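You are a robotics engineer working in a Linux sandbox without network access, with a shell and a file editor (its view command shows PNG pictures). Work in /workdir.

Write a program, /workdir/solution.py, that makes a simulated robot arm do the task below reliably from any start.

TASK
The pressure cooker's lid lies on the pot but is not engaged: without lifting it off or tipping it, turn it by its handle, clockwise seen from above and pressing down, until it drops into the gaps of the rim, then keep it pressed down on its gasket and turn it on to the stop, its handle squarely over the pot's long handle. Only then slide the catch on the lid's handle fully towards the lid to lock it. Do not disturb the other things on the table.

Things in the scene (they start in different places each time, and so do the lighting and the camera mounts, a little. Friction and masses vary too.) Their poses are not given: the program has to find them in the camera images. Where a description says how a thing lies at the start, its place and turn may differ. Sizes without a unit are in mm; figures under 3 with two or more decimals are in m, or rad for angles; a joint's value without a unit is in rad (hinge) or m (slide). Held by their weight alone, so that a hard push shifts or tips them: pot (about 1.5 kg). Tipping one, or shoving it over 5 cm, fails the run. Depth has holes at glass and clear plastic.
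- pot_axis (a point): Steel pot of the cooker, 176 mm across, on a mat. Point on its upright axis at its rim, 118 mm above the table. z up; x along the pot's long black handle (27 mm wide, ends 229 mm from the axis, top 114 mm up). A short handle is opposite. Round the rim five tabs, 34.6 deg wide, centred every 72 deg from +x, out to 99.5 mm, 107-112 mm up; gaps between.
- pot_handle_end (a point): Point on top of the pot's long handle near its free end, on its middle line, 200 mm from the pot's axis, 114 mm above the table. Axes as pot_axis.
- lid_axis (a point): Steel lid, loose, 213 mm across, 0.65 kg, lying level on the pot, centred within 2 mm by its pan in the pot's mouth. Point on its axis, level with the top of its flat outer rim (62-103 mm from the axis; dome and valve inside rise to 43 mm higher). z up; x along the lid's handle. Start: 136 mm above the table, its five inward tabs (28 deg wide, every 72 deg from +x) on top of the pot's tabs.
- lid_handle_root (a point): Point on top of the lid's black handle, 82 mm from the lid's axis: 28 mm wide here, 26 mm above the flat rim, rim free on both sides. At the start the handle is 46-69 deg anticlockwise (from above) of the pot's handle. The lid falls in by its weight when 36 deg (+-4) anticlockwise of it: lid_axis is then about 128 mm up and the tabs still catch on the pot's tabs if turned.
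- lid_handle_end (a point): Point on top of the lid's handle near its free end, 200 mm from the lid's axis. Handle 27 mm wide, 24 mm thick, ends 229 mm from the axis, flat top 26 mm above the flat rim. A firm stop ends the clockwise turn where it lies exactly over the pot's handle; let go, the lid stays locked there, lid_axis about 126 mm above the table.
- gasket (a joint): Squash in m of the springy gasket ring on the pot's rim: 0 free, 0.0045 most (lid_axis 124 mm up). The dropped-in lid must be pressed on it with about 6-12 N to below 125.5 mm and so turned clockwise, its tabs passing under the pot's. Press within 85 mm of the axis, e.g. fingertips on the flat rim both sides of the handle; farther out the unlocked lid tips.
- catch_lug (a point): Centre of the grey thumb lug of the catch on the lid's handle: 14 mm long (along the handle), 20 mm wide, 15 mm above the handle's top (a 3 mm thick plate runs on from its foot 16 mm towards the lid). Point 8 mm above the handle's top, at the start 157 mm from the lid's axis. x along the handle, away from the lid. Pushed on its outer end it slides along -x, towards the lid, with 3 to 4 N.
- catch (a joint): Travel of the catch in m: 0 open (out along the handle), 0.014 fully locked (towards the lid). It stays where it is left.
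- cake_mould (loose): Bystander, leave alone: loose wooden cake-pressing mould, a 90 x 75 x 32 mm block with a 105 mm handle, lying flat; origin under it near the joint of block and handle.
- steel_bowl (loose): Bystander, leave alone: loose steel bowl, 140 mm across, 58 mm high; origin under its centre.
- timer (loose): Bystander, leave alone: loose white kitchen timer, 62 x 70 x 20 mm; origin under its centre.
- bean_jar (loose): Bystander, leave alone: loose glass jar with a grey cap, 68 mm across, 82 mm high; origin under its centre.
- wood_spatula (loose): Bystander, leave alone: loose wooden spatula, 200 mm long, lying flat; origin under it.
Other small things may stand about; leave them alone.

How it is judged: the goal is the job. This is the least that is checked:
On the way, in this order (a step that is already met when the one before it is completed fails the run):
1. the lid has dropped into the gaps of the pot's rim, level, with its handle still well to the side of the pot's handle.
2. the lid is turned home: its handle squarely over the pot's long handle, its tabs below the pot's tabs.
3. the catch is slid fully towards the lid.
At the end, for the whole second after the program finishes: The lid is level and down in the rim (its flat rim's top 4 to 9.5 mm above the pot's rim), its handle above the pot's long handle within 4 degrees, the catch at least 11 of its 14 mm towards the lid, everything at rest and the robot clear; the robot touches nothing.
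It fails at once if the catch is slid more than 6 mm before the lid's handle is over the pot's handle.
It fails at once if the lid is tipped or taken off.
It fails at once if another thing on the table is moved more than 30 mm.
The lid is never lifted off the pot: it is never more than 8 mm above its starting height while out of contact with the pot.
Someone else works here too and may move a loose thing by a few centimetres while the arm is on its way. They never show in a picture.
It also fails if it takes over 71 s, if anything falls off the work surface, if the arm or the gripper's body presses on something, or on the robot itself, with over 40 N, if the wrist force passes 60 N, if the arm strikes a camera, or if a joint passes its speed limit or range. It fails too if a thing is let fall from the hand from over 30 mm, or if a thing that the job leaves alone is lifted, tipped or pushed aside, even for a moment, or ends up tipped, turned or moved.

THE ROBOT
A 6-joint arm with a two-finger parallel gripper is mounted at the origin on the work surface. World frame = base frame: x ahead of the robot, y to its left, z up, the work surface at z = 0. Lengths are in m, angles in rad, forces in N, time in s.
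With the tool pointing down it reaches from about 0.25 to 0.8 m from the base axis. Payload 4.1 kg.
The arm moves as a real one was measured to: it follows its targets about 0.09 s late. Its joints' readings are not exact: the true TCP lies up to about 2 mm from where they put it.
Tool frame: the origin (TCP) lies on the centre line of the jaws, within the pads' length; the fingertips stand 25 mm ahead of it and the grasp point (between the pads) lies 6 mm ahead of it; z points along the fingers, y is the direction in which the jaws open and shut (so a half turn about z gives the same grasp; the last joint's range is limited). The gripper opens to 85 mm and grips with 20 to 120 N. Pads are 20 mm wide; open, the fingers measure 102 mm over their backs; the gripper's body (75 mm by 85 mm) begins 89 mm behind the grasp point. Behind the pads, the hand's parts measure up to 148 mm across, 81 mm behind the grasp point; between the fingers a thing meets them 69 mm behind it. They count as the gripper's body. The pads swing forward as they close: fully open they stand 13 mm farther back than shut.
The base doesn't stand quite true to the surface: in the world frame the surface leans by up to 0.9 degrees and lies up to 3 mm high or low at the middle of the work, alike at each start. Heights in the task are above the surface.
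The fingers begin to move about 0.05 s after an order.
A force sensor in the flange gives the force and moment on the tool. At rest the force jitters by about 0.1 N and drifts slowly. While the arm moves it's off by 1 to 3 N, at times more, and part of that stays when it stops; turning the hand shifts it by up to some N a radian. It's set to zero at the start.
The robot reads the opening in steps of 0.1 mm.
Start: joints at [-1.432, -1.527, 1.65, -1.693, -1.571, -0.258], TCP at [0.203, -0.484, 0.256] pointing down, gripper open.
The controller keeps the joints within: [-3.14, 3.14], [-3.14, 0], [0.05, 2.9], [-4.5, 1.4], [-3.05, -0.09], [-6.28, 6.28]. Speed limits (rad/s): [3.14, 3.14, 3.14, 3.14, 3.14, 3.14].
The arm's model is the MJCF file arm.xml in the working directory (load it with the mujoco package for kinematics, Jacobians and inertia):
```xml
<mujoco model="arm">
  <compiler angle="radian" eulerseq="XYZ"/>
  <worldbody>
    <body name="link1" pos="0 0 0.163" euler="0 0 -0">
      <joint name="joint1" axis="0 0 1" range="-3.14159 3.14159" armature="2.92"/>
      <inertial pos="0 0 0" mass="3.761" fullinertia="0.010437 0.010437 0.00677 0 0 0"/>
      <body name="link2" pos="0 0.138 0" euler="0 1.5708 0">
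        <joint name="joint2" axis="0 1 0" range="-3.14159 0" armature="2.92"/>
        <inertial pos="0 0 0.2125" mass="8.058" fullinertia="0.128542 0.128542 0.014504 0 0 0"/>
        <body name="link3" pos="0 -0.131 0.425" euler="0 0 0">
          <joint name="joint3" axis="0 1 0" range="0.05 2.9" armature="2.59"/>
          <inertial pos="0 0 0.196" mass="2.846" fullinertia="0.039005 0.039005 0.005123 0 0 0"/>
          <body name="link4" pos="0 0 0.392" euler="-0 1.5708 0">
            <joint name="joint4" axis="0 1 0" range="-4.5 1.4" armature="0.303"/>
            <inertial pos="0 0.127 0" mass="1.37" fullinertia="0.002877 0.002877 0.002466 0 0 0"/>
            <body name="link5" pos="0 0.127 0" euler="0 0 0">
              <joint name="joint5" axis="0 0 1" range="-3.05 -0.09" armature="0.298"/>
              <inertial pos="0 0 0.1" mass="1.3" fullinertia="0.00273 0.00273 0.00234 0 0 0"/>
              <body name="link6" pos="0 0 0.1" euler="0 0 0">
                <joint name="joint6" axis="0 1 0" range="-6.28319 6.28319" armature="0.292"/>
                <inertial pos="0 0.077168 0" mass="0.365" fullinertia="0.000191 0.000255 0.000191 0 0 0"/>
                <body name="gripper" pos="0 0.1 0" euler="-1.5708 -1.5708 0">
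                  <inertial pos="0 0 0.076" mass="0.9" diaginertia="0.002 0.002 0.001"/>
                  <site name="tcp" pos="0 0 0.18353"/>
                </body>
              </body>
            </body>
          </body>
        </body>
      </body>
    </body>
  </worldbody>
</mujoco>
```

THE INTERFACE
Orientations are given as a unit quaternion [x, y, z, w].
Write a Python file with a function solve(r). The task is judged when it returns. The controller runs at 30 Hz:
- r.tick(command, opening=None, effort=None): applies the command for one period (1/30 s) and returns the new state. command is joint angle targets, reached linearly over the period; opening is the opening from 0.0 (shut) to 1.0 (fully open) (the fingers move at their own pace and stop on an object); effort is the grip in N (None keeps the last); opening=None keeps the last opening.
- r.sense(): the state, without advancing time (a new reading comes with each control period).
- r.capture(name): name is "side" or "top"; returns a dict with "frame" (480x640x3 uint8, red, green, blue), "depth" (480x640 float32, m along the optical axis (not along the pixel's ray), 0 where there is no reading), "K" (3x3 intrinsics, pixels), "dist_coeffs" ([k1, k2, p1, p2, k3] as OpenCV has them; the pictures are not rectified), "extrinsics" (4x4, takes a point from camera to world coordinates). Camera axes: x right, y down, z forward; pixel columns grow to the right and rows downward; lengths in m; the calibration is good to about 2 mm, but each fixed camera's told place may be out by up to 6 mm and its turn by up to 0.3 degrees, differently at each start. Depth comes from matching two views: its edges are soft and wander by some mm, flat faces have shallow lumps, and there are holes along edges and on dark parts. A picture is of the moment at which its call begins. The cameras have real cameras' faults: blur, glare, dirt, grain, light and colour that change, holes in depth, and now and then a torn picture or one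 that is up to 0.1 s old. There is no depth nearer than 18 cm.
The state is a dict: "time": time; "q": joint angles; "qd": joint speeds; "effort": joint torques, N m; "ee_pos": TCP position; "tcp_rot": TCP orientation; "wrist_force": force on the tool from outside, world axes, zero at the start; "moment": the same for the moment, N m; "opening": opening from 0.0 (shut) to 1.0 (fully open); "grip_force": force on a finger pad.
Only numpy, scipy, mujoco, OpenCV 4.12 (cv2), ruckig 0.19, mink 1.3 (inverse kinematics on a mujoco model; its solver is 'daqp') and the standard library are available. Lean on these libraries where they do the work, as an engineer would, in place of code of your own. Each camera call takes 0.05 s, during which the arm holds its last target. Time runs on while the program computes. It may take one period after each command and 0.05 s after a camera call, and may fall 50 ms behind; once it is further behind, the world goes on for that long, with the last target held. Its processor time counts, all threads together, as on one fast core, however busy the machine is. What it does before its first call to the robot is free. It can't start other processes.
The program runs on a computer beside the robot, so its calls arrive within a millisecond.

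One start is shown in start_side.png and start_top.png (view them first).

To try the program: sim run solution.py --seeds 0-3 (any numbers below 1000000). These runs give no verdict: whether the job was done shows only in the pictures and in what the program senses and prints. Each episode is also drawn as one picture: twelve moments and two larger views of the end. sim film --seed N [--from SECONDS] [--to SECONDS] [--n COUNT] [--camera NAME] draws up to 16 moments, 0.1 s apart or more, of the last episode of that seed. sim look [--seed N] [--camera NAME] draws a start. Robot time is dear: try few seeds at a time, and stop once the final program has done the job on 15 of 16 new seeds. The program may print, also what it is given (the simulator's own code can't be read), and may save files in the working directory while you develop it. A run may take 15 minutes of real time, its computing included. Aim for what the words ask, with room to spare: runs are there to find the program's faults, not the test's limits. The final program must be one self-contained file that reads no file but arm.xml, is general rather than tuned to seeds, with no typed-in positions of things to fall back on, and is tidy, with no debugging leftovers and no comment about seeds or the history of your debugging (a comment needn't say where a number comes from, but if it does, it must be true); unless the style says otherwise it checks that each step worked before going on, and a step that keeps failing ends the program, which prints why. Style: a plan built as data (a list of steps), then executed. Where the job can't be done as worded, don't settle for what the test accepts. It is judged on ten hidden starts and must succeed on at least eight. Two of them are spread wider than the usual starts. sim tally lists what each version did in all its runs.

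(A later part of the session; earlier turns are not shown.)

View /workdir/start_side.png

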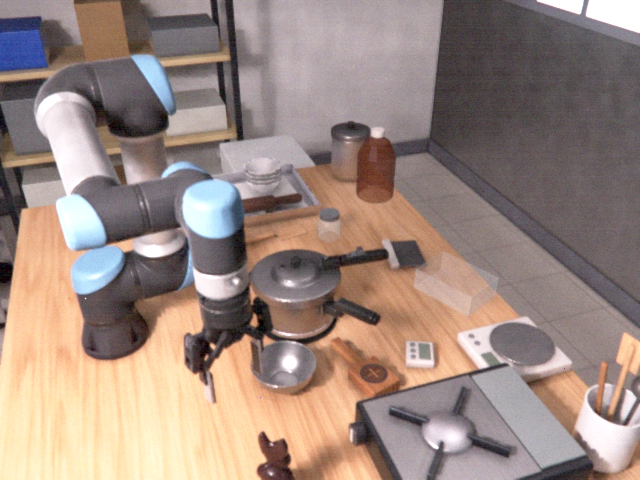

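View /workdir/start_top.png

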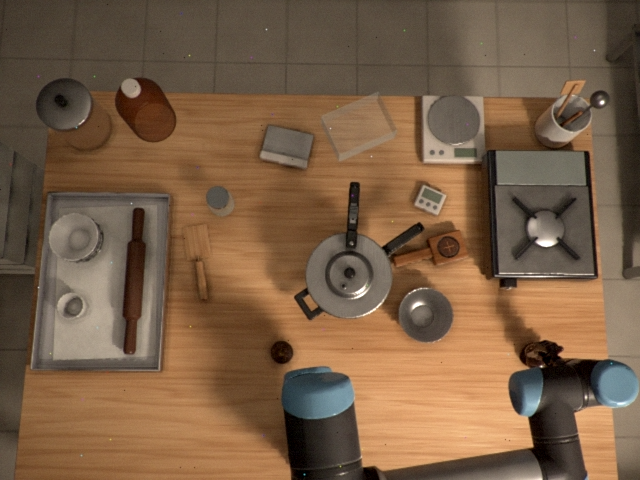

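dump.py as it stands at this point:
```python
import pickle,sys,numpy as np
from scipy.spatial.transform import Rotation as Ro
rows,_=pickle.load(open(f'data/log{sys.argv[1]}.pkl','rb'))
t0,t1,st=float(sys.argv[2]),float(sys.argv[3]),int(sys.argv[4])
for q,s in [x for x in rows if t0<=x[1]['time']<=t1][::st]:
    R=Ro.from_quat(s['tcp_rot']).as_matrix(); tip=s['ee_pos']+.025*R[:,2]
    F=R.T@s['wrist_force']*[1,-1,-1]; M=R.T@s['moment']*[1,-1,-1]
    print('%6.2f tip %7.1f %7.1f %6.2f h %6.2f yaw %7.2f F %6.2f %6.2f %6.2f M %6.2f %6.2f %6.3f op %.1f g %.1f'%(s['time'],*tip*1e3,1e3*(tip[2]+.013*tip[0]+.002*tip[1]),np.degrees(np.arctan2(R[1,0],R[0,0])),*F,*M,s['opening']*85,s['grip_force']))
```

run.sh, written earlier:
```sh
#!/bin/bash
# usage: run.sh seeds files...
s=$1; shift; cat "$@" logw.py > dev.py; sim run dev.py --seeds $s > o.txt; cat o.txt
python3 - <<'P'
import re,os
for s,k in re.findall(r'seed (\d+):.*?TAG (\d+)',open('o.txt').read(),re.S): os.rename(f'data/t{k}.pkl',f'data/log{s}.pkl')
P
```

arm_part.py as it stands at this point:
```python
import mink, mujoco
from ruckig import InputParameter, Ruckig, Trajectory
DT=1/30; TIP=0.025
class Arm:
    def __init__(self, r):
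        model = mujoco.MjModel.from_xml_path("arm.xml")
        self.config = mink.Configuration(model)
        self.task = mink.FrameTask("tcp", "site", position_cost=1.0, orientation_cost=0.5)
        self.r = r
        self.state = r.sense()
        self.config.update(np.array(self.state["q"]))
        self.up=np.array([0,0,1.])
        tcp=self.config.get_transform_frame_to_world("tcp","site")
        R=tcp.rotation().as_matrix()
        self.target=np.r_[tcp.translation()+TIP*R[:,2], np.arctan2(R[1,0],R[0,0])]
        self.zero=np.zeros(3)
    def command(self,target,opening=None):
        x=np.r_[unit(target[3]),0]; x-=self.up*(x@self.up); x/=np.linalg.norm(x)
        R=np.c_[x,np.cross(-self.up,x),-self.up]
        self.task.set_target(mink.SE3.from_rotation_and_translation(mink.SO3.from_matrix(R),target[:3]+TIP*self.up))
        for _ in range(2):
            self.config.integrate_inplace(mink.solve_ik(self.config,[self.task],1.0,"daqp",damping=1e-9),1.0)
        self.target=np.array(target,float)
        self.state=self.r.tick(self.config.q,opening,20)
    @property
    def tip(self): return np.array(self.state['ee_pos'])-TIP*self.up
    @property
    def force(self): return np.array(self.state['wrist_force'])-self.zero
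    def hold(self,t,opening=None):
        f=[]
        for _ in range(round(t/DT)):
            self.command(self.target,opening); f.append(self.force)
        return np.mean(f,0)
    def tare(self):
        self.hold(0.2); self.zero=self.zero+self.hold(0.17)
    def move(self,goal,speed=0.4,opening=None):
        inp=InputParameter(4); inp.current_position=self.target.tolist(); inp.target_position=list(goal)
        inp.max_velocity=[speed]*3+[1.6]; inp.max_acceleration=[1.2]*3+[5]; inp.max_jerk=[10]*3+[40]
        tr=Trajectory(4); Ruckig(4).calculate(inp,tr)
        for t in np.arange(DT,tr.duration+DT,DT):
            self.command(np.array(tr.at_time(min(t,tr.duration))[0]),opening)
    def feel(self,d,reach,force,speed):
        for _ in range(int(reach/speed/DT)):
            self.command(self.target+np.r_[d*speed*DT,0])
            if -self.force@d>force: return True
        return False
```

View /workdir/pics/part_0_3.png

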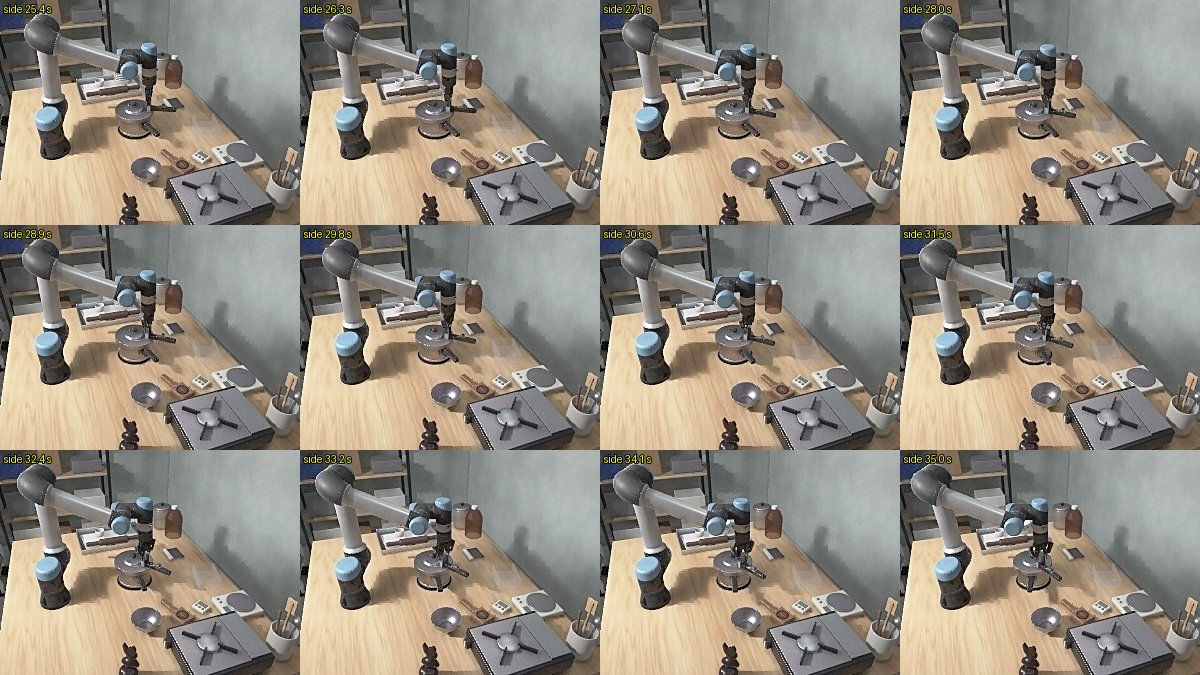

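```bash
cd /workdir; sed -i 's/self.r.tick(self.config.q,opening,20)/self.r.tick(self.config.q,opening,30)/; s/self.zero=np.zeros(3)/self.zero=np.zeros(6)/' arm_part.py
python3 - <<'E'
s=open('arm_part.py').read()
s=s[:s.index("    @property\n    def force")]+'''    @property
    def wrench(self): return np.r_[self.state['wrist_force'],self.state['moment']]-self.zero
    @property
    def force(self):
        w=self.wrench
        return np.r_[w[4]/-0.3,w[3]/0.3,w[2]]
    def hold(self,t,opening=None):
        f=[]
        for _ in range(round(t/DT)):
            self.command(self.target,opening); f.append(self.wrench)
        return np.mean(f,0)
'''+s[s.index("    def tare"):]
open('arm_part.py','w').write(s)
E
cat > exp.py <<'E'
def solve(r):
    np.set_printoptions(precision=4,suppress=True)
    arm=Arm(r)
    v=View([r.capture('top') for _ in range(3)])
    c,_=find_lid(v); a,_=find_handle(v,c,.162); b,_=find_handle(v,c,.114)
    print(c,np.degrees([a,b]),v.table)
    n=np.r_[-v.table[:2],1]; arm.up=n/np.linalg.norm(n)
    def P(ang,rad,h,yaw):
        xy=c+unit(ang)*rad; return np.r_[xy,v.table_z(xy)+h,yaw]
    T=lambda m:print(round(arm.state['time'],2),m)
    rows=[]; tops=[]
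    for k,(off,yo) in enumerate(((-90,-90),(150,-30),((np.degrees(a-b))/2,)*2)):
        an=b+np.radians(off); yaw=b+np.radians(yo)
        arm.move(P(an,.135,.22,yaw),opening=0.0)
        arm.move(P(an,.135,.12 if k==0 else h0-.01,yaw))
        arm.tare()
        ok=arm.feel(-np.r_[unit(an),0],.045,.7,.012)
        tip=arm.tip; T((ok,tip))
        rows.append((*unit(an),1,unit(an)@tip[:2])); rr=unit(an)@(tip[:2]-c)
        arm.command(arm.target+np.r_[unit(an)*.002,0,0])
        arm.move(P(an,rr+.004,.15 if k==0 else h0+.005,yaw)); arm.move(P(an,rr-.0345,.15 if k==0 else h0+.005,yaw)); arm.tare()
        arm.feel(-arm.up,.03,2.5,.006); tip=arm.tip; tops.append(tip); T(('top',tip))
        h0=tip[2]-v.table_z(tip[:2])
        arm.command(arm.target+[0,0,.001,0]); arm.move(P(an,rr-.03,.22,yaw))
    rows=np.array(rows); sol=np.linalg.solve(rows[:,:3],rows[:,3]); print(sol,sol[:2]-c); c=sol[:2]
    tops=np.array(tops); v.table=np.linalg.solve(np.c_[tops[:,:2],np.ones(3)],tops[:,2]-.136); print(v.table)
    n=np.r_[-v.table[:2],1]; arm.up=n/np.linalg.norm(n)
    arm.move(P(a,.078,.20,a),opening=.5); arm.move(P(a,.078,.142,a)); arm.hold(.3,opening=.034/.085)
    arm.tare(); T('down')
    arm.feel(-arm.up,.03,2.5,.005); h=arm.tip[2]-v.table_z(arm.tip[:2]); T(h)
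    h+=.001; arm.move(P(a,.078,h,a)); arm.tare(); arm.hold(.7,opening=0.); T(('gripped',arm.state['opening']*85))
    ang=a
    def step(w,F,down):
        nonlocal ang,h,c
        f=arm.force
        ang-=np.radians(w)*DT; h+=np.clip((f[2]-F)*down,-.004,.003)*DT
        c=c+np.clip(f[:2]*.0004,-.002,.002)*DT
        arm.command(P(ang,.078,h,ang))
    for _ in range(20): step(0,3,.0003)
    while ang>b+np.radians(36): step(7,3,.0003)
    T(('at gap',h,c))
    for _ in range(90): step(0,9,.0008)
    T(('pressed',h,c)); r.capture('side')
    while ang>b-np.radians(4): step(8,9,.0005)
    T(('end',h,c)); arm.hold(.3);  r.capture('side')
    arm.hold(.5,opening=.5);arm.move(P(ang,.078,.24,ang))
    arm.move(np.r_[.3,-.3,.26,ang]); arm.hold(.2)
    v2=View([r.capture('top') for _ in range(3)]); c2,i=find_lid(v2); print(c2,i,[(np.degrees(x),y) for x,y in (find_handle(v2,c2,.152),find_handle(v2,c2,.114))])
E
time ./run.sh 3-4 percep.py arm_part.py exp.py
```

```text
seed 3: ran (43.68 s, 0.05 s of it while the program computed)
  peaks (forces smoothed over 0.04 s; joint_speed as a share of its limit): {'wrist_N': 8.6, 'joint_speed': 0.83}
  printed:
    [0.4414 0.0353] [-26.4 -76.6] [-0.0143 -0.0067  0.0129]
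    4.72 (True, array([0.3296, 0.0087, 0.1284]))
    9.85 ('top', array([0.3628, 0.0165, 0.1355]))
    13.88 (True, array([0.4765, 0.1531, 0.1228]))
    16.05 ('top', array([0.4666, 0.12  , 0.1334]))
    20.78 (True, array([ 0.5124, -0.0539,  0.1239]))
    23.02 ('top', array([ 0.4908, -0.027 ,  0.1337]))
    [0.4427 0.0407 0.1174] [0.0013 0.0054]
    [-0.0154 -0.0044  0.0051]
    25.75 down
    27.22 0.13518149967374155
    28.48 ('gripped', 26.249473067915687)
    31.18 ('at gap', np.float64(0.1346079891289413), array([0.443 , 0.0408]))
    34.18 ('pressed', np.float64(0.12463289258453546), array([0.4427, 0.0406]))
    39.23 ('end', np.float64(0.12415637817948677), array([0.4419, 0.0428]))
    [0.4378 0.0372] {'score': np.float32(0.92235565), 'R': np.float64(0.10405914506302233), 'inl': np.float64(0.6416666666666667), 'd': array([-4.1989, -0.7838])} [(np.float64(-79.40000000000002), {'votes': np.float64(30.089489362602038), 'contrast': np.float32(1.3233838), 'd': np.float64(1.0999999999999825)}), (np.float64(-77.90000000000003), {'votes': np.float64(8.014262072499928), 'contrast': np.float32(1.1698885), 'd': np.float64(4.599999999999969)})]
    TAG 30670
seed 4: ran (41.3 s)
  peaks (forces smoothed over 0.04 s; joint_speed as a share of its limit): {'wrist_N': 9.26, 'joint_speed': 0.82}
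  printed:
    [ 0.5614 -0.0022] [ -66.3 -116.6] [-0.0147 -0.0031 -0.0018]
    5.28 (True, array([0.4618, 0.0476, 0.1115]))
    7.98 ('top', array([0.4926, 0.0322, 0.1334]))
    11.85 (True, array([0.665 , 0.0661, 0.1207]))
    14.02 ('top', array([0.6361, 0.0471, 0.1314]))
    18.55 (True, array([ 0.5584, -0.1178,  0.1231]))
    20.75 ('top', array([ 0.5593, -0.0834,  0.133 ]))
    [ 0.5687 -0.0008  0.1172] [0.0073 0.0014]
    [-0.0138 -0.0041  0.0044]
    23.45 down
    24.92 0.1351463030897526
    26.18 ('gripped', 26.249473067915687)
    28.92 ('at gap', np.float64(0.13442368401595373), array([ 0.5688, -0.0008]))
    31.92 ('pressed', np.float64(0.1239854874361523), array([ 0.5681, -0.0007]))
    36.97 ('end', np.float64(0.12357662206273548), array([0.5681, 0.0015]))
    [ 0.5593 -0.0004] {'score': np.float32(0.9414446), 'R': np.float64(0.10335490256816579), 'inl': np.float64(0.5916666666666667), 'd': array([-2.6501, -2.3824])} [(np.float64(-119.7), {'votes': np.float64(31.000689865897936), 'contrast': np.float32(0.8543463), 'd': np.float64(-0.200000000000013)}), (np.float64(-117.40000000000002), {'votes': np.float64(7.195622402967045), 'contrast': np.float32(0.642951), 'd': np.float64(4.099999999999974)})]
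    TAG 686790
seed 3 drawn, picture: /workdir/pics/film_17_3.png
seed 4 drawn, picture: /workdir/pics/film_17_4.png
2 run

real	2m49.370s
user	0m0.182s
sys	0m0.085s
```

```bash
cd /workdir; python3 dump.py 3 27.2 40 5; echo; python3 dump.py 4 24.9 37.6 5; python3 - <<'E'
import pickle,cv2,numpy as np
R=[]
for s in (3,4):
    _,sh=pickle.load(open(f'data/log{s}.pkl','rb'))
    R.append(np.hstack([cv2.resize(sh[i][1]['frame'][y:y+200,x:x+200,::-1],None,fx=3,fy=3,interpolation=cv2.INTER_CUBIC) for i,x,y in((3,230,170),(4,230,170),(5,250,150))]))
cv2.imwrite('v.png',np.vstack(R))
E
```

View /workdir/v.png

```text
 27.22 tip   512.5     6.0 132.41 h 139.08 yaw  -26.41 F  -3.23  -1.30   4.82 M  -0.20   0.72 -0.008 op 34.0 g 2.8
 27.38 tip   512.5     6.0 132.79 h 139.47 yaw  -26.41 F  -1.19  -0.32  -0.63 M   0.01   0.01 -0.003 op 34.0 g 0.0
 27.55 tip   512.6     6.0 133.42 h 140.10 yaw  -26.41 F  -1.85  -0.56  -1.31 M   0.02   0.01 -0.004 op 34.0 g 0.0
 27.72 tip   512.5     6.0 133.42 h 140.09 yaw  -26.41 F  -1.48  -0.83  -1.12 M   0.01   0.01 -0.007 op 34.0 g 0.0
 27.88 tip   512.5     6.0 133.41 h 140.09 yaw  -26.41 F  -1.86   1.90   1.86 M   1.21   0.06 -0.061 op 28.0 g 2.7
 28.05 tip   512.8     6.1 133.69 h 140.37 yaw  -26.41 F  -1.99   0.12   2.39 M   0.31   0.07 -0.065 op 26.2 g 31.4
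 28.22 tip   512.8     6.1 133.69 h 140.37 yaw  -26.41 F  -1.84   0.30   2.81 M   0.31   0.07 -0.066 op 26.2 g 31.4
 28.38 tip   512.8     6.1 133.68 h 140.36 yaw  -26.41 F  -1.72   0.01   2.42 M   0.30   0.07 -0.067 op 26.2 g 31.4
 28.55 tip   512.8     6.1 133.69 h 140.37 yaw  -26.41 F  -1.92   0.10   2.52 M   0.28   0.05 -0.068 op 26.2 g 31.4
 28.72 tip   512.8     6.1 133.70 h 140.37 yaw  -26.41 F  -1.65  -0.35   1.90 M   0.19  -0.00 -0.056 op 26.2 g 31.4
 28.88 tip   512.8     6.1 133.69 h 140.37 yaw  -26.41 F  -1.41  -0.76   1.92 M   0.12  -0.00 -0.053 op 26.2 g 31.4
 29.05 tip   512.8     6.1 133.70 h 140.38 yaw  -26.41 F  -1.75  -0.61   1.72 M   0.07  -0.00 -0.053 op 26.2 g 31.4
 29.22 tip   512.8     6.0 133.70 h 140.38 yaw  -26.48 F  -0.93   0.17   1.49 M   0.34  -0.12  0.024 op 26.2 g 31.3
 29.38 tip   512.1     4.9 133.71 h 140.38 yaw  -27.44 F  -1.58  -0.45   2.44 M   0.09   0.04  0.178 op 26.2 g 31.2
 29.55 tip   511.4     3.5 133.73 h 140.38 yaw  -28.60 F  -0.83  -0.42   1.55 M   0.09   0.03  0.169 op 26.2 g 31.2
 29.72 tip   510.6     2.1 133.75 h 140.39 yaw  -29.77 F  -1.03   0.02   1.93 M   0.09   0.04  0.177 op 26.2 g 31.2
 29.88 tip   509.8     0.8 133.76 h 140.39 yaw  -30.94 F  -0.84  -0.02   2.09 M   0.09   0.04  0.174 op 26.2 g 31.2
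 30.05 tip   509.0    -0.5 133.77 h 140.38 yaw  -32.10 F  -0.81   0.02   1.87 M   0.10   0.02  0.178 op 26.2 g 31.2
 30.22 tip   508.1    -1.9 133.77 h 140.37 yaw  -33.27 F  -1.12  -0.39   1.33 M   0.08   0.02  0.167 op 26.2 g 31.1
 30.38 tip   507.2    -3.2 133.74 h 140.33 yaw  -34.44 F  -0.40  -0.48   0.22 M   0.06   0.00  0.165 op 26.2 g 31.1
 30.55 tip   506.2    -4.5 133.53 h 140.10 yaw  -35.61 F  -0.24  -1.21  -3.43 M  -0.08  -0.04  0.098 op 26.2 g 30.8
 30.72 tip   505.0    -5.6 132.93 h 139.48 yaw  -36.79 F  -2.10   0.42  -6.31 M   0.18  -0.19 -0.104 op 26.2 g 30.4
 30.88 tip   504.1    -7.0 132.56 h 139.10 yaw  -37.95 F  -0.62  -0.08  -6.11 M   0.02  -0.41 -0.004 op 26.2 g 30.4
 31.05 tip   503.2    -8.3 132.17 h 138.70 yaw  -39.11 F  -0.51  -0.08  -6.62 M   0.03  -0.40  0.002 op 26.2 g 30.4
 31.22 tip   502.2    -9.6 131.77 h 138.28 yaw  -40.28 F  -1.06  -0.14  -6.39 M   0.01  -0.40 -0.006 op 26.2 g 30.3
 31.38 tip   502.0   -10.0 131.19 h 137.70 yaw  -40.63 F  -0.76   0.08  -7.18 M   0.02  -0.39 -0.007 op 26.2 g 30.4
 31.55 tip   502.0   -10.0 130.53 h 137.03 yaw  -40.64 F  -0.99   0.15  -6.66 M   0.01  -0.33 -0.002 op 26.2 g 30.4
 31.72 tip   502.1   -10.1 129.89 h 136.40 yaw  -40.64 F  -0.56  -0.58  -5.77 M  -0.00  -0.25  0.019 op 26.2 g 30.5
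 31.88 tip   502.2   -10.1 129.26 h 135.77 yaw  -40.64 F  -0.65  -0.59  -4.88 M  -0.02  -0.19  0.024 op 26.2 g 30.5
 32.05 tip   502.2   -10.2 128.63 h 135.14 yaw  -40.64 F  -0.35  -0.13  -4.59 M  -0.03  -0.14  0.036 op 26.2 g 30.6
 32.22 tip   502.3   -10.2 128.02 h 134.53 yaw  -40.64 F  -0.12  -0.51  -3.70 M  -0.03  -0.11  0.028 op 26.2 g 30.7
 32.38 tip   502.3   -10.3 127.39 h 133.90 yaw  -40.64 F  -0.14  -0.94  -3.29 M  -0.02  -0.02  0.023 op 26.2 g 30.7
 32.55 tip   502.4   -10.3 126.78 h 133.29 yaw  -40.64 F   0.05  -1.37  -2.51 M   0.01   0.05  0.033 op 26.2 g 30.8
 32.72 tip   502.4   -10.3 126.23 h 132.74 yaw  -40.64 F  -0.64  -1.76   0.18 M  -0.12   0.26  0.040 op 26.2 g 31.0
 32.88 tip   502.4   -10.3 125.66 h 132.17 yaw  -40.65 F  -0.31  -1.61   1.21 M  -0.15   0.25 -0.014 op 26.2 g 31.2
 33.05 tip   502.4   -10.3 125.08 h 131.59 yaw  -40.65 F  -0.43  -1.26   2.74 M  -0.16   0.28 -0.017 op 26.2 g 31.3
 33.22 tip   502.4   -10.3 124.52 h 131.03 yaw  -40.65 F  -0.89  -1.40   3.38 M  -0.16   0.29 -0.023 op 26.2 g 31.4
 33.38 tip   502.4   -10.3 124.04 h 130.55 yaw  -40.65 F  -0.55  -1.25   4.43 M  -0.16   0.28 -0.021 op 26.2 g 31.5
 33.55 tip   502.4   -10.3 123.67 h 130.18 yaw  -40.65 F  -0.05  -1.27   5.25 M  -0.15   0.26 -0.025 op 26.2 g 31.5
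 33.72 tip   502.4   -10.3 123.36 h 129.87 yaw  -40.65 F  -0.35  -1.12   5.70 M  -0.12   0.23 -0.022 op 26.2 g 31.6
 33.88 tip   502.4   -10.3 123.10 h 129.61 yaw  -40.65 F  -0.38  -0.93   5.78 M  -0.11   0.20 -0.029 op 26.2 g 31.6
 34.05 tip   502.4   -10.4 122.87 h 129.38 yaw  -40.65 F  -0.29  -0.79   6.51 M  -0.09   0.17 -0.031 op 26.2 g 31.7
 34.27 tip   502.3   -10.4 122.68 h 129.19 yaw  -40.66 F   0.58  -0.28   6.85 M  -0.04   0.14 -0.014 op 26.2 g 31.7
 34.43 tip   501.5   -11.1 122.62 h 129.12 yaw  -41.56 F  -1.06  -0.33   7.36 M   0.08   0.35  0.254 op 26.2 g 31.7
 34.60 tip   500.2   -12.4 122.57 h 129.05 yaw  -42.88 F  -0.57   0.06   6.61 M   0.03   0.39  0.271 op 26.2 g 31.7
 34.77 tip   498.9   -13.7 122.52 h 128.98 yaw  -44.21 F  -0.81  -0.11   7.11 M   0.04   0.38  0.270 op 26.2 g 31.7
 34.93 tip   497.6   -14.9 122.50 h 128.94 yaw  -45.55 F  -0.03  -0.13   7.48 M   0.02   0.38  0.276 op 26.2 g 31.7
 35.10 tip   496.2   -16.1 122.49 h 128.91 yaw  -46.88 F  -0.73  -0.51   7.70 M   0.02   0.38  0.273 op 26.2 g 31.7
 35.27 tip   494.8   -17.3 122.48 h 128.87 yaw  -48.21 F  -0.77  -0.57   7.03 M   0.02   0.39  0.265 op 26.2 g 31.7
 35.43 tip   493.4   -18.4 122.48 h 128.86 yaw  -49.54 F  -0.53  -0.37   7.87 M   0.03   0.38  0.274 op 26.2 g 31.7
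 35.60 tip   492.0   -19.5 122.51 h 128.87 yaw  -50.88 F   0.04  -0.21   7.46 M   0.04   0.37  0.282 op 26.2 g 31.7
 35.77 tip   490.5   -20.6 122.52 h 128.86 yaw  -52.21 F   0.35   0.11   7.83 M   0.04   0.37  0.284 op 26.2 g 31.7
 35.93 tip   489.0   -21.6 122.56 h 128.87 yaw  -53.54 F  -0.44  -0.17   7.77 M   0.04   0.38  0.276 op 26.2 g 31.7
 36.10 tip   487.5   -22.6 122.57 h 128.86 yaw  -54.88 F  -0.29   0.28   7.40 M   0.03   0.38  0.282 op 26.2 g 31.7
 36.27 tip   486.0   -23.5 122.56 h 128.83 yaw  -56.21 F  -0.16  -0.06   7.48 M   0.03   0.39  0.276 op 26.2 g 31.7
 36.43 tip   484.4   -24.5 122.57 h 128.82 yaw  -57.54 F  -0.74  -0.29   7.88 M   0.04   0.38  0.279 op 26.2 g 31.7
 36.60 tip   482.9   -25.3 122.59 h 128.81 yaw  -58.88 F   0.20  -0.07   7.57 M   0.04   0.38  0.275 op 26.2 g 31.7
 36.77 tip   481.3   -26.2 122.61 h 128.81 yaw  -60.21 F   0.35  -0.00   7.58 M   0.04   0.37  0.278 op 26.2 g 31.7
 36.93 tip   479.6   -27.0 122.63 h 128.81 yaw  -61.54 F   0.55  -0.37   8.11 M   0.04   0.38  0.277 op 26.2 g 31.7
 37.10 tip   478.0   -27.8 122.66 h 128.82 yaw  -62.88 F   0.53   0.86   7.81 M   0.06   0.38  0.282 op 26.2 g 31.7
 37.27 tip   476.4   -28.5 122.68 h 128.82 yaw  -64.21 F   0.57   0.25   8.24 M   0.05   0.37  0.278 op 26.2 g 31.7
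 37.43 tip   474.7   -29.2 122.72 h 128.84 yaw  -65.54 F   1.09   0.37   8.04 M   0.06   0.37  0.285 op 26.2 g 31.7
 37.60 tip   473.0   -29.8 122.77 h 128.86 yaw  -66.87 F   0.83   0.21   7.66 M   0.06   0.38  0.285 op 26.2 g 31.7
 37.77 tip   471.3   -30.5 122.78 h 128.85 yaw  -68.21 F   0.62  -0.10   7.40 M   0.05   0.38  0.278 op 26.2 g 31.7
 37.93 tip   469.6   -31.0 122.79 h 128.83 yaw  -69.54 F  -0.13   0.31   7.54 M   0.05   0.39  0.278 op 26.2 g 31.7
 38.10 tip   467.9   -31.6 122.80 h 128.82 yaw  -70.87 F   0.33  -0.09   7.56 M   0.06   0.38  0.282 op 26.2 g 31.7
 38.27 tip   466.1   -32.0 122.82 h 128.82 yaw  -72.21 F   1.52  -0.14   7.62 M   0.06   0.37  0.285 op 26.2 g 31.7
 38.43 tip   464.4   -32.5 122.86 h 128.83 yaw  -73.54 F   0.86  -0.00   7.47 M   0.06   0.37  0.281 op 26.2 g 31.7
 38.60 tip   462.6   -32.9 122.87 h 128.82 yaw  -74.87 F   0.82   0.38   7.84 M   0.07   0.38  0.286 op 26.2 g 31.7
 38.77 tip   460.9   -33.3 122.91 h 128.84 yaw  -76.21 F   0.66   0.08   7.70 M   0.07   0.38  0.283 op 26.2 g 31.7
 38.93 tip   459.2   -33.6 122.97 h 128.87 yaw  -77.54 F   0.85   0.27   7.10 M   0.25   0.26  0.346 op 26.2 g 31.7
 39.10 tip   457.4   -33.9 122.96 h 128.84 yaw  -78.86 F   1.30   0.71   8.89 M   0.04   0.28  0.406 op 26.2 g 31.8
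 39.27 tip   455.6   -34.2 123.02 h 128.88 yaw  -80.19 F   0.75   0.98   7.64 M   0.02   0.28  0.399 op 26.2 g 31.7
 39.43 tip   455.0   -34.3 123.03 h 128.88 yaw  -80.60 F   0.79   0.90   7.76 M   0.03   0.30  0.406 op 26.2 g 31.7
 39.65 tip   455.0   -34.3 123.02 h 128.87 yaw  -80.61 F  -0.13   1.68   7.23 M   0.26   0.04  0.010 op 27.7 g 7.2
 39.82 tip   454.6   -34.2 122.52 h 128.36 yaw  -80.63 F   0.25   0.34   0.51 M   0.05  -0.03  0.000 op 42.6 g 0.4
 39.98 tip   454.6   -34.2 122.51 h 128.35 yaw  -80.63 F   0.46   0.46   0.30 M  -0.01   0.02  0.006 op 42.6 g 0.4

 24.92 tip   599.9   -72.3 131.52 h 139.18 yaw  -66.30 F  -1.48  -0.51   3.74 M  -0.32   0.34 -0.012 op 34.0 g 1.9
 25.08 tip   599.9   -72.2 131.91 h 139.56 yaw  -66.30 F  -0.18   0.65  -0.22 M   0.05   0.00 -0.010 op 34.0 g 0.0
 25.25 tip   600.0   -72.2 132.53 h 140.19 yaw  -66.30 F  -0.15   0.62  -0.42 M   0.05   0.00 -0.007 op 34.0 g 0.0
 25.42 tip   600.0   -72.2 132.53 h 140.18 yaw  -66.30 F  -0.24   0.78  -0.00 M   0.06  -0.00 -0.011 op 34.0 g 0.0
 25.58 tip   600.0   -72.2 132.53 h 140.19 yaw  -66.30 F  -0.46   4.93   2.09 M   1.56  -0.00 -0.075 op 28.0 g 3.0
 25.75 tip   600.2   -72.2 132.82 h 140.48 yaw  -66.30 F  -0.06   1.63   2.48 M   0.23   0.05 -0.039 op 26.2 g 31.6
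 25.92 tip   600.2   -72.2 132.82 h 140.48 yaw  -66.30 F  -0.35   1.78   2.54 M   0.24   0.04 -0.033 op 26.2 g 31.6
 26.08 tip   600.2   -72.2 132.81 h 140.47 yaw  -66.30 F  -0.28   1.87   2.84 M   0.23   0.04 -0.037 op 26.2 g 31.6
 26.25 tip   600.2   -72.2 132.81 h 140.47 yaw  -66.30 F  -0.39   1.86   2.46 M   0.22   0.05 -0.040 op 26.2 g 31.6
 26.42 tip   600.2   -72.2 132.81 h 140.46 yaw  -66.30 F  -0.09   1.18   3.02 M   0.11   0.06 -0.037 op 26.2 g 31.6
 26.58 tip   600.2   -72.2 132.81 h 140.47 yaw  -66.30 F  -0.24   1.32   2.81 M   0.08   0.05 -0.029 op 26.2 g 31.7
 26.75 tip   600.2   -72.2 132.81 h 140.47 yaw  -66.30 F  -0.24   0.71   2.93 M   0.06   0.02 -0.030 op 26.2 g 31.7
 26.92 tip   600.2   -72.3 132.81 h 140.47 yaw  -66.37 F   0.21   2.42   2.14 M   0.46  -0.11  0.036 op 26.2 g 31.5
 27.08 tip   599.0   -72.8 132.83 h 140.47 yaw  -67.34 F  -0.51   1.10   3.75 M   0.07   0.05  0.177 op 26.2 g 31.5
 27.25 tip   597.5   -73.3 132.85 h 140.47 yaw  -68.50 F  -0.26   1.24   3.65 M   0.08   0.03  0.179 op 26.2 g 31.5
 27.42 tip   596.0   -73.9 132.87 h 140.47 yaw  -69.66 F  -0.81   1.01   3.08 M   0.09   0.07  0.166 op 26.2 g 31.5
 27.58 tip   594.5   -74.4 132.90 h 140.47 yaw  -70.83 F  -0.68   0.67   3.15 M   0.07   0.05  0.173 op 26.2 g 31.5
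 27.75 tip   593.0   -74.9 132.91 h 140.46 yaw  -72.00 F  -0.24   0.68   2.64 M   0.07   0.03  0.172 op 26.2 g 31.5
 27.92 tip   591.5   -75.4 132.92 h 140.46 yaw  -73.16 F  -0.98   0.54   2.73 M   0.06   0.05  0.166 op 26.2 g 31.5
 28.08 tip   589.9   -75.8 132.90 h 140.42 yaw  -74.33 F  -0.79  -0.28   1.66 M   0.04   0.04  0.172 op 26.2 g 31.4
 28.25 tip   588.3   -76.2 132.74 h 140.24 yaw  -75.50 F  -0.23   0.42  -0.65 M   0.02   0.03  0.140 op 26.2 g 31.2
 28.42 tip   586.5   -76.5 132.15 h 139.62 yaw  -76.67 F  -1.45   0.65  -2.92 M  -0.10   0.24  0.057 op 26.2 g 30.9
 28.58 tip   584.8   -76.9 131.59 h 139.04 yaw  -77.84 F  -0.84   0.13  -6.17 M   0.04  -0.41 -0.013 op 26.2 g 30.6
 28.75 tip   583.3   -77.3 131.16 h 138.58 yaw  -79.01 F  -1.35   0.99  -6.05 M   0.05  -0.33 -0.015 op 26.2 g 30.6
 28.92 tip   581.7   -77.6 130.74 h 138.15 yaw  -80.17 F  -1.68   0.03  -5.79 M   0.00  -0.26  0.015 op 26.2 g 30.6
 29.08 tip   581.0   -77.8 130.24 h 137.64 yaw  -80.74 F  -2.60   0.47  -5.13 M  -0.02  -0.15  0.022 op 26.2 g 30.7
 29.25 tip   581.0   -77.9 129.62 h 137.01 yaw  -80.76 F  -2.08  -0.01  -5.08 M  -0.03  -0.13  0.026 op 26.2 g 30.7
 29.42 tip   581.0   -77.9 129.01 h 136.40 yaw  -80.76 F  -1.59   0.18  -4.35 M  -0.04  -0.08  0.035 op 26.2 g 30.8
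 29.58 tip   581.0   -77.9 128.39 h 135.79 yaw  -80.77 F  -1.13  -0.61  -3.72 M  -0.05  -0.02  0.040 op 26.2 g 30.9
 29.75 tip   581.0   -77.9 127.79 h 135.18 yaw  -80.77 F  -0.66  -0.37  -3.45 M  -0.04   0.02  0.042 op 26.2 g 30.9
 29.92 tip   581.0   -78.0 127.19 h 134.58 yaw  -80.77 F  -0.43  -0.23  -2.57 M  -0.04   0.07  0.035 op 26.2 g 31.0
 30.08 tip   581.1   -78.0 126.57 h 133.97 yaw  -80.77 F  -0.58   0.02  -1.85 M   0.04   0.11 -0.005 op 26.2 g 31.1
 30.25 tip   581.1   -77.9 125.97 h 133.37 yaw  -80.77 F  -0.56   0.11  -1.41 M   0.12   0.15 -0.029 op 26.2 g 31.1
 30.42 tip   581.2   -77.9 125.40 h 132.80 yaw  -80.77 F  -0.93   0.19  -0.26 M  -0.01   0.23 -0.043 op 26.2 g 31.3
 30.58 tip   581.2   -77.9 124.82 h 132.22 yaw  -80.77 F  -1.59  -0.46   0.83 M  -0.13   0.26 -0.069 op 26.2 g 31.4
 30.75 tip   581.2   -77.9 124.25 h 131.65 yaw  -80.77 F  -1.50  -0.33   2.38 M  -0.20   0.24 -0.068 op 26.2 g 31.5
 30.92 tip   581.1   -77.9 123.68 h 131.08 yaw  -80.78 F  -1.16  -0.78   2.99 M  -0.26   0.20 -0.074 op 26.2 g 31.6
 31.08 tip   581.1   -77.9 123.13 h 130.52 yaw  -80.78 F  -1.04  -0.96   3.95 M  -0.28   0.18 -0.082 op 26.2 g 31.7
 31.25 tip   581.1   -77.9 122.58 h 129.98 yaw  -80.78 F  -0.36  -0.51   5.38 M  -0.28   0.13 -0.088 op 26.2 g 31.8
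 31.42 tip   581.1   -77.9 122.18 h 129.58 yaw  -80.78 F  -0.21  -0.56   6.19 M  -0.26   0.11 -0.094 op 26.2 g 31.9
 31.58 tip   581.1   -77.9 121.86 h 129.26 yaw  -80.78 F   0.22  -1.03   7.08 M  -0.23   0.07 -0.092 op 26.2 g 31.9
 31.75 tip   581.1   -78.0 121.66 h 129.05 yaw  -80.78 F   0.21  -0.50   7.08 M  -0.18   0.04 -0.094 op 26.2 g 32.0
 31.92 tip   581.0   -78.0 121.48 h 128.88 yaw  -80.78 F   0.44  -0.39   7.83 M  -0.14  -0.00 -0.102 op 26.2 g 32.0
 32.13 tip   580.2   -78.0 121.41 h 128.80 yaw  -81.44 F  -0.69  -0.03   7.22 M   0.11   0.25  0.219 op 26.2 g 32.0
 32.30 tip   578.4   -78.1 121.30 h 128.66 yaw  -82.74 F  -1.49   0.39   7.59 M  -0.07   0.40  0.263 op 26.2 g 32.0
 32.47 tip   576.6   -78.3 121.23 h 128.57 yaw  -84.07 F  -2.07  -0.03   8.10 M  -0.08   0.42  0.260 op 26.2 g 32.0
 32.63 tip   574.7   -78.3 121.19 h 128.50 yaw  -85.40 F  -2.31   0.10   8.71 M  -0.09   0.42  0.259 op 26.2 g 32.0
 32.80 tip   572.9   -78.4 121.20 h 128.49 yaw  -86.74 F  -2.26  -0.00   9.15 M  -0.08   0.43  0.271 op 26.2 g 32.0
 32.97 tip   571.0   -78.4 121.23 h 128.49 yaw  -88.07 F  -1.81  -0.46   8.80 M  -0.09   0.41  0.276 op 26.2 g 32.0
 33.13 tip   569.2   -78.3 121.23 h 128.47 yaw  -89.40 F  -2.33   0.47   8.61 M  -0.08   0.43  0.266 op 26.2 g 32.0
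 33.30 tip   567.4   -78.2 121.24 h 128.46 yaw  -90.74 F  -2.16   0.35   9.18 M  -0.08   0.43  0.265 op 26.2 g 32.0
 33.47 tip   565.5   -78.1 121.27 h 128.47 yaw  -92.07 F  -2.59   0.19   8.64 M  -0.07   0.43  0.253 op 26.2 g 32.1
 33.63 tip   563.7   -77.9 121.29 h 128.46 yaw  -93.40 F  -2.05  -0.32   9.07 M  -0.09   0.42  0.275 op 26.2 g 32.1
 33.80 tip   561.9   -77.7 121.32 h 128.47 yaw  -94.74 F  -2.75   0.01   9.55 M  -0.08   0.44  0.263 op 26.2 g 32.1
 33.97 tip   560.0   -77.4 121.35 h 128.47 yaw  -96.07 F  -2.45  -0.00   8.97 M  -0.07   0.44  0.260 op 26.2 g 32.0
 34.13 tip   558.2   -77.1 121.37 h 128.47 yaw  -97.40 F  -3.00  -0.45   8.59 M  -0.07   0.44  0.269 op 26.2 g 32.0
 34.30 tip   556.4   -76.8 121.39 h 128.47 yaw  -98.74 F  -2.55  -0.68   9.19 M  -0.10   0.45  0.268 op 26.2 g 32.0
 34.47 tip   554.6   -76.4 121.41 h 128.47 yaw -100.07 F  -3.33  -0.96   8.22 M  -0.10   0.45  0.273 op 26.2 g 32.0
 34.63 tip   552.8   -76.0 121.43 h 128.47 yaw -101.40 F  -2.92  -0.59   9.88 M  -0.11   0.46  0.273 op 26.2 g 32.0
 34.80 tip   551.0   -75.5 121.47 h 128.48 yaw -102.74 F  -3.27  -0.59   8.36 M   0.01   0.38  0.246 op 26.2 g 32.0
 34.97 tip   549.3   -75.0 121.48 h 128.47 yaw -104.07 F  -2.64  -0.12   8.59 M   0.03   0.37  0.241 op 26.2 g 32.1
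 35.13 tip   547.6   -74.5 121.50 h 128.47 yaw -105.41 F  -3.15  -0.86   9.11 M   0.06   0.35  0.238 op 26.2 g 32.1
 35.30 tip   545.9   -74.0 121.53 h 128.47 yaw -106.74 F  -2.60  -0.12   8.72 M   0.13   0.29  0.224 op 26.2 g 32.0
 35.47 tip   544.2   -73.4 121.54 h 128.47 yaw -108.07 F  -2.79  -0.65   8.65 M   0.09   0.28  0.235 op 26.2 g 32.0
 35.63 tip   542.5   -72.8 121.56 h 128.47 yaw -109.41 F  -3.03  -0.73   9.53 M   0.10   0.26  0.235 op 26.2 g 32.1
 35.80 tip   540.8   -72.1 121.58 h 128.47 yaw -110.74 F  -3.62  -0.65   8.94 M   0.11   0.27  0.223 op 26.2 g 32.1
 35.97 tip   539.2   -71.4 121.61 h 128.47 yaw -112.07 F  -2.77  -0.72   9.12 M   0.13   0.29  0.224 op 26.2 g 32.1
 36.13 tip   537.5   -70.6 121.63 h 128.47 yaw -113.41 F  -3.83  -1.07   8.86 M   0.12   0.32  0.222 op 26.2 g 32.1
 36.30 tip   535.9   -69.9 121.65 h 128.47 yaw -114.74 F  -3.74  -0.60   9.56 M   0.12   0.31  0.231 op 26.2 g 32.0
 36.47 tip   534.3   -69.0 121.66 h 128.47 yaw -116.08 F  -3.19  -0.45   9.18 M   0.16   0.29  0.222 op 26.2 g 32.0
 36.63 tip   532.8   -68.1 121.68 h 128.47 yaw -117.40 F  -3.74  -1.22   9.75 M   0.04   0.38  0.355 op 26.2 g 32.1
 36.80 tip   531.2   -67.2 121.70 h 128.47 yaw -118.73 F  -4.05  -1.85   9.57 M  -0.08   0.42  0.384 op 26.2 g 32.1
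 36.97 tip   529.6   -66.2 121.72 h 128.47 yaw -120.06 F  -4.09  -1.82   8.90 M  -0.08   0.44  0.380 op 26.2 g 32.1
 37.13 tip   528.8   -65.7 121.73 h 128.47 yaw -120.71 F  -4.24  -1.95   8.31 M  -0.10   0.43  0.383 op 26.2 g 32.1
 37.35 tip   528.8   -65.7 121.73 h 128.47 yaw -120.74 F  -4.14  -2.15   8.46 M  -0.12   0.43  0.375 op 26.2 g 32.1
 37.52 tip   528.7   -65.8 121.44 h 128.18 yaw -120.77 F  -4.21  -0.22   3.48 M   0.55   0.11 -0.008 op 42.4 g 2.0
```

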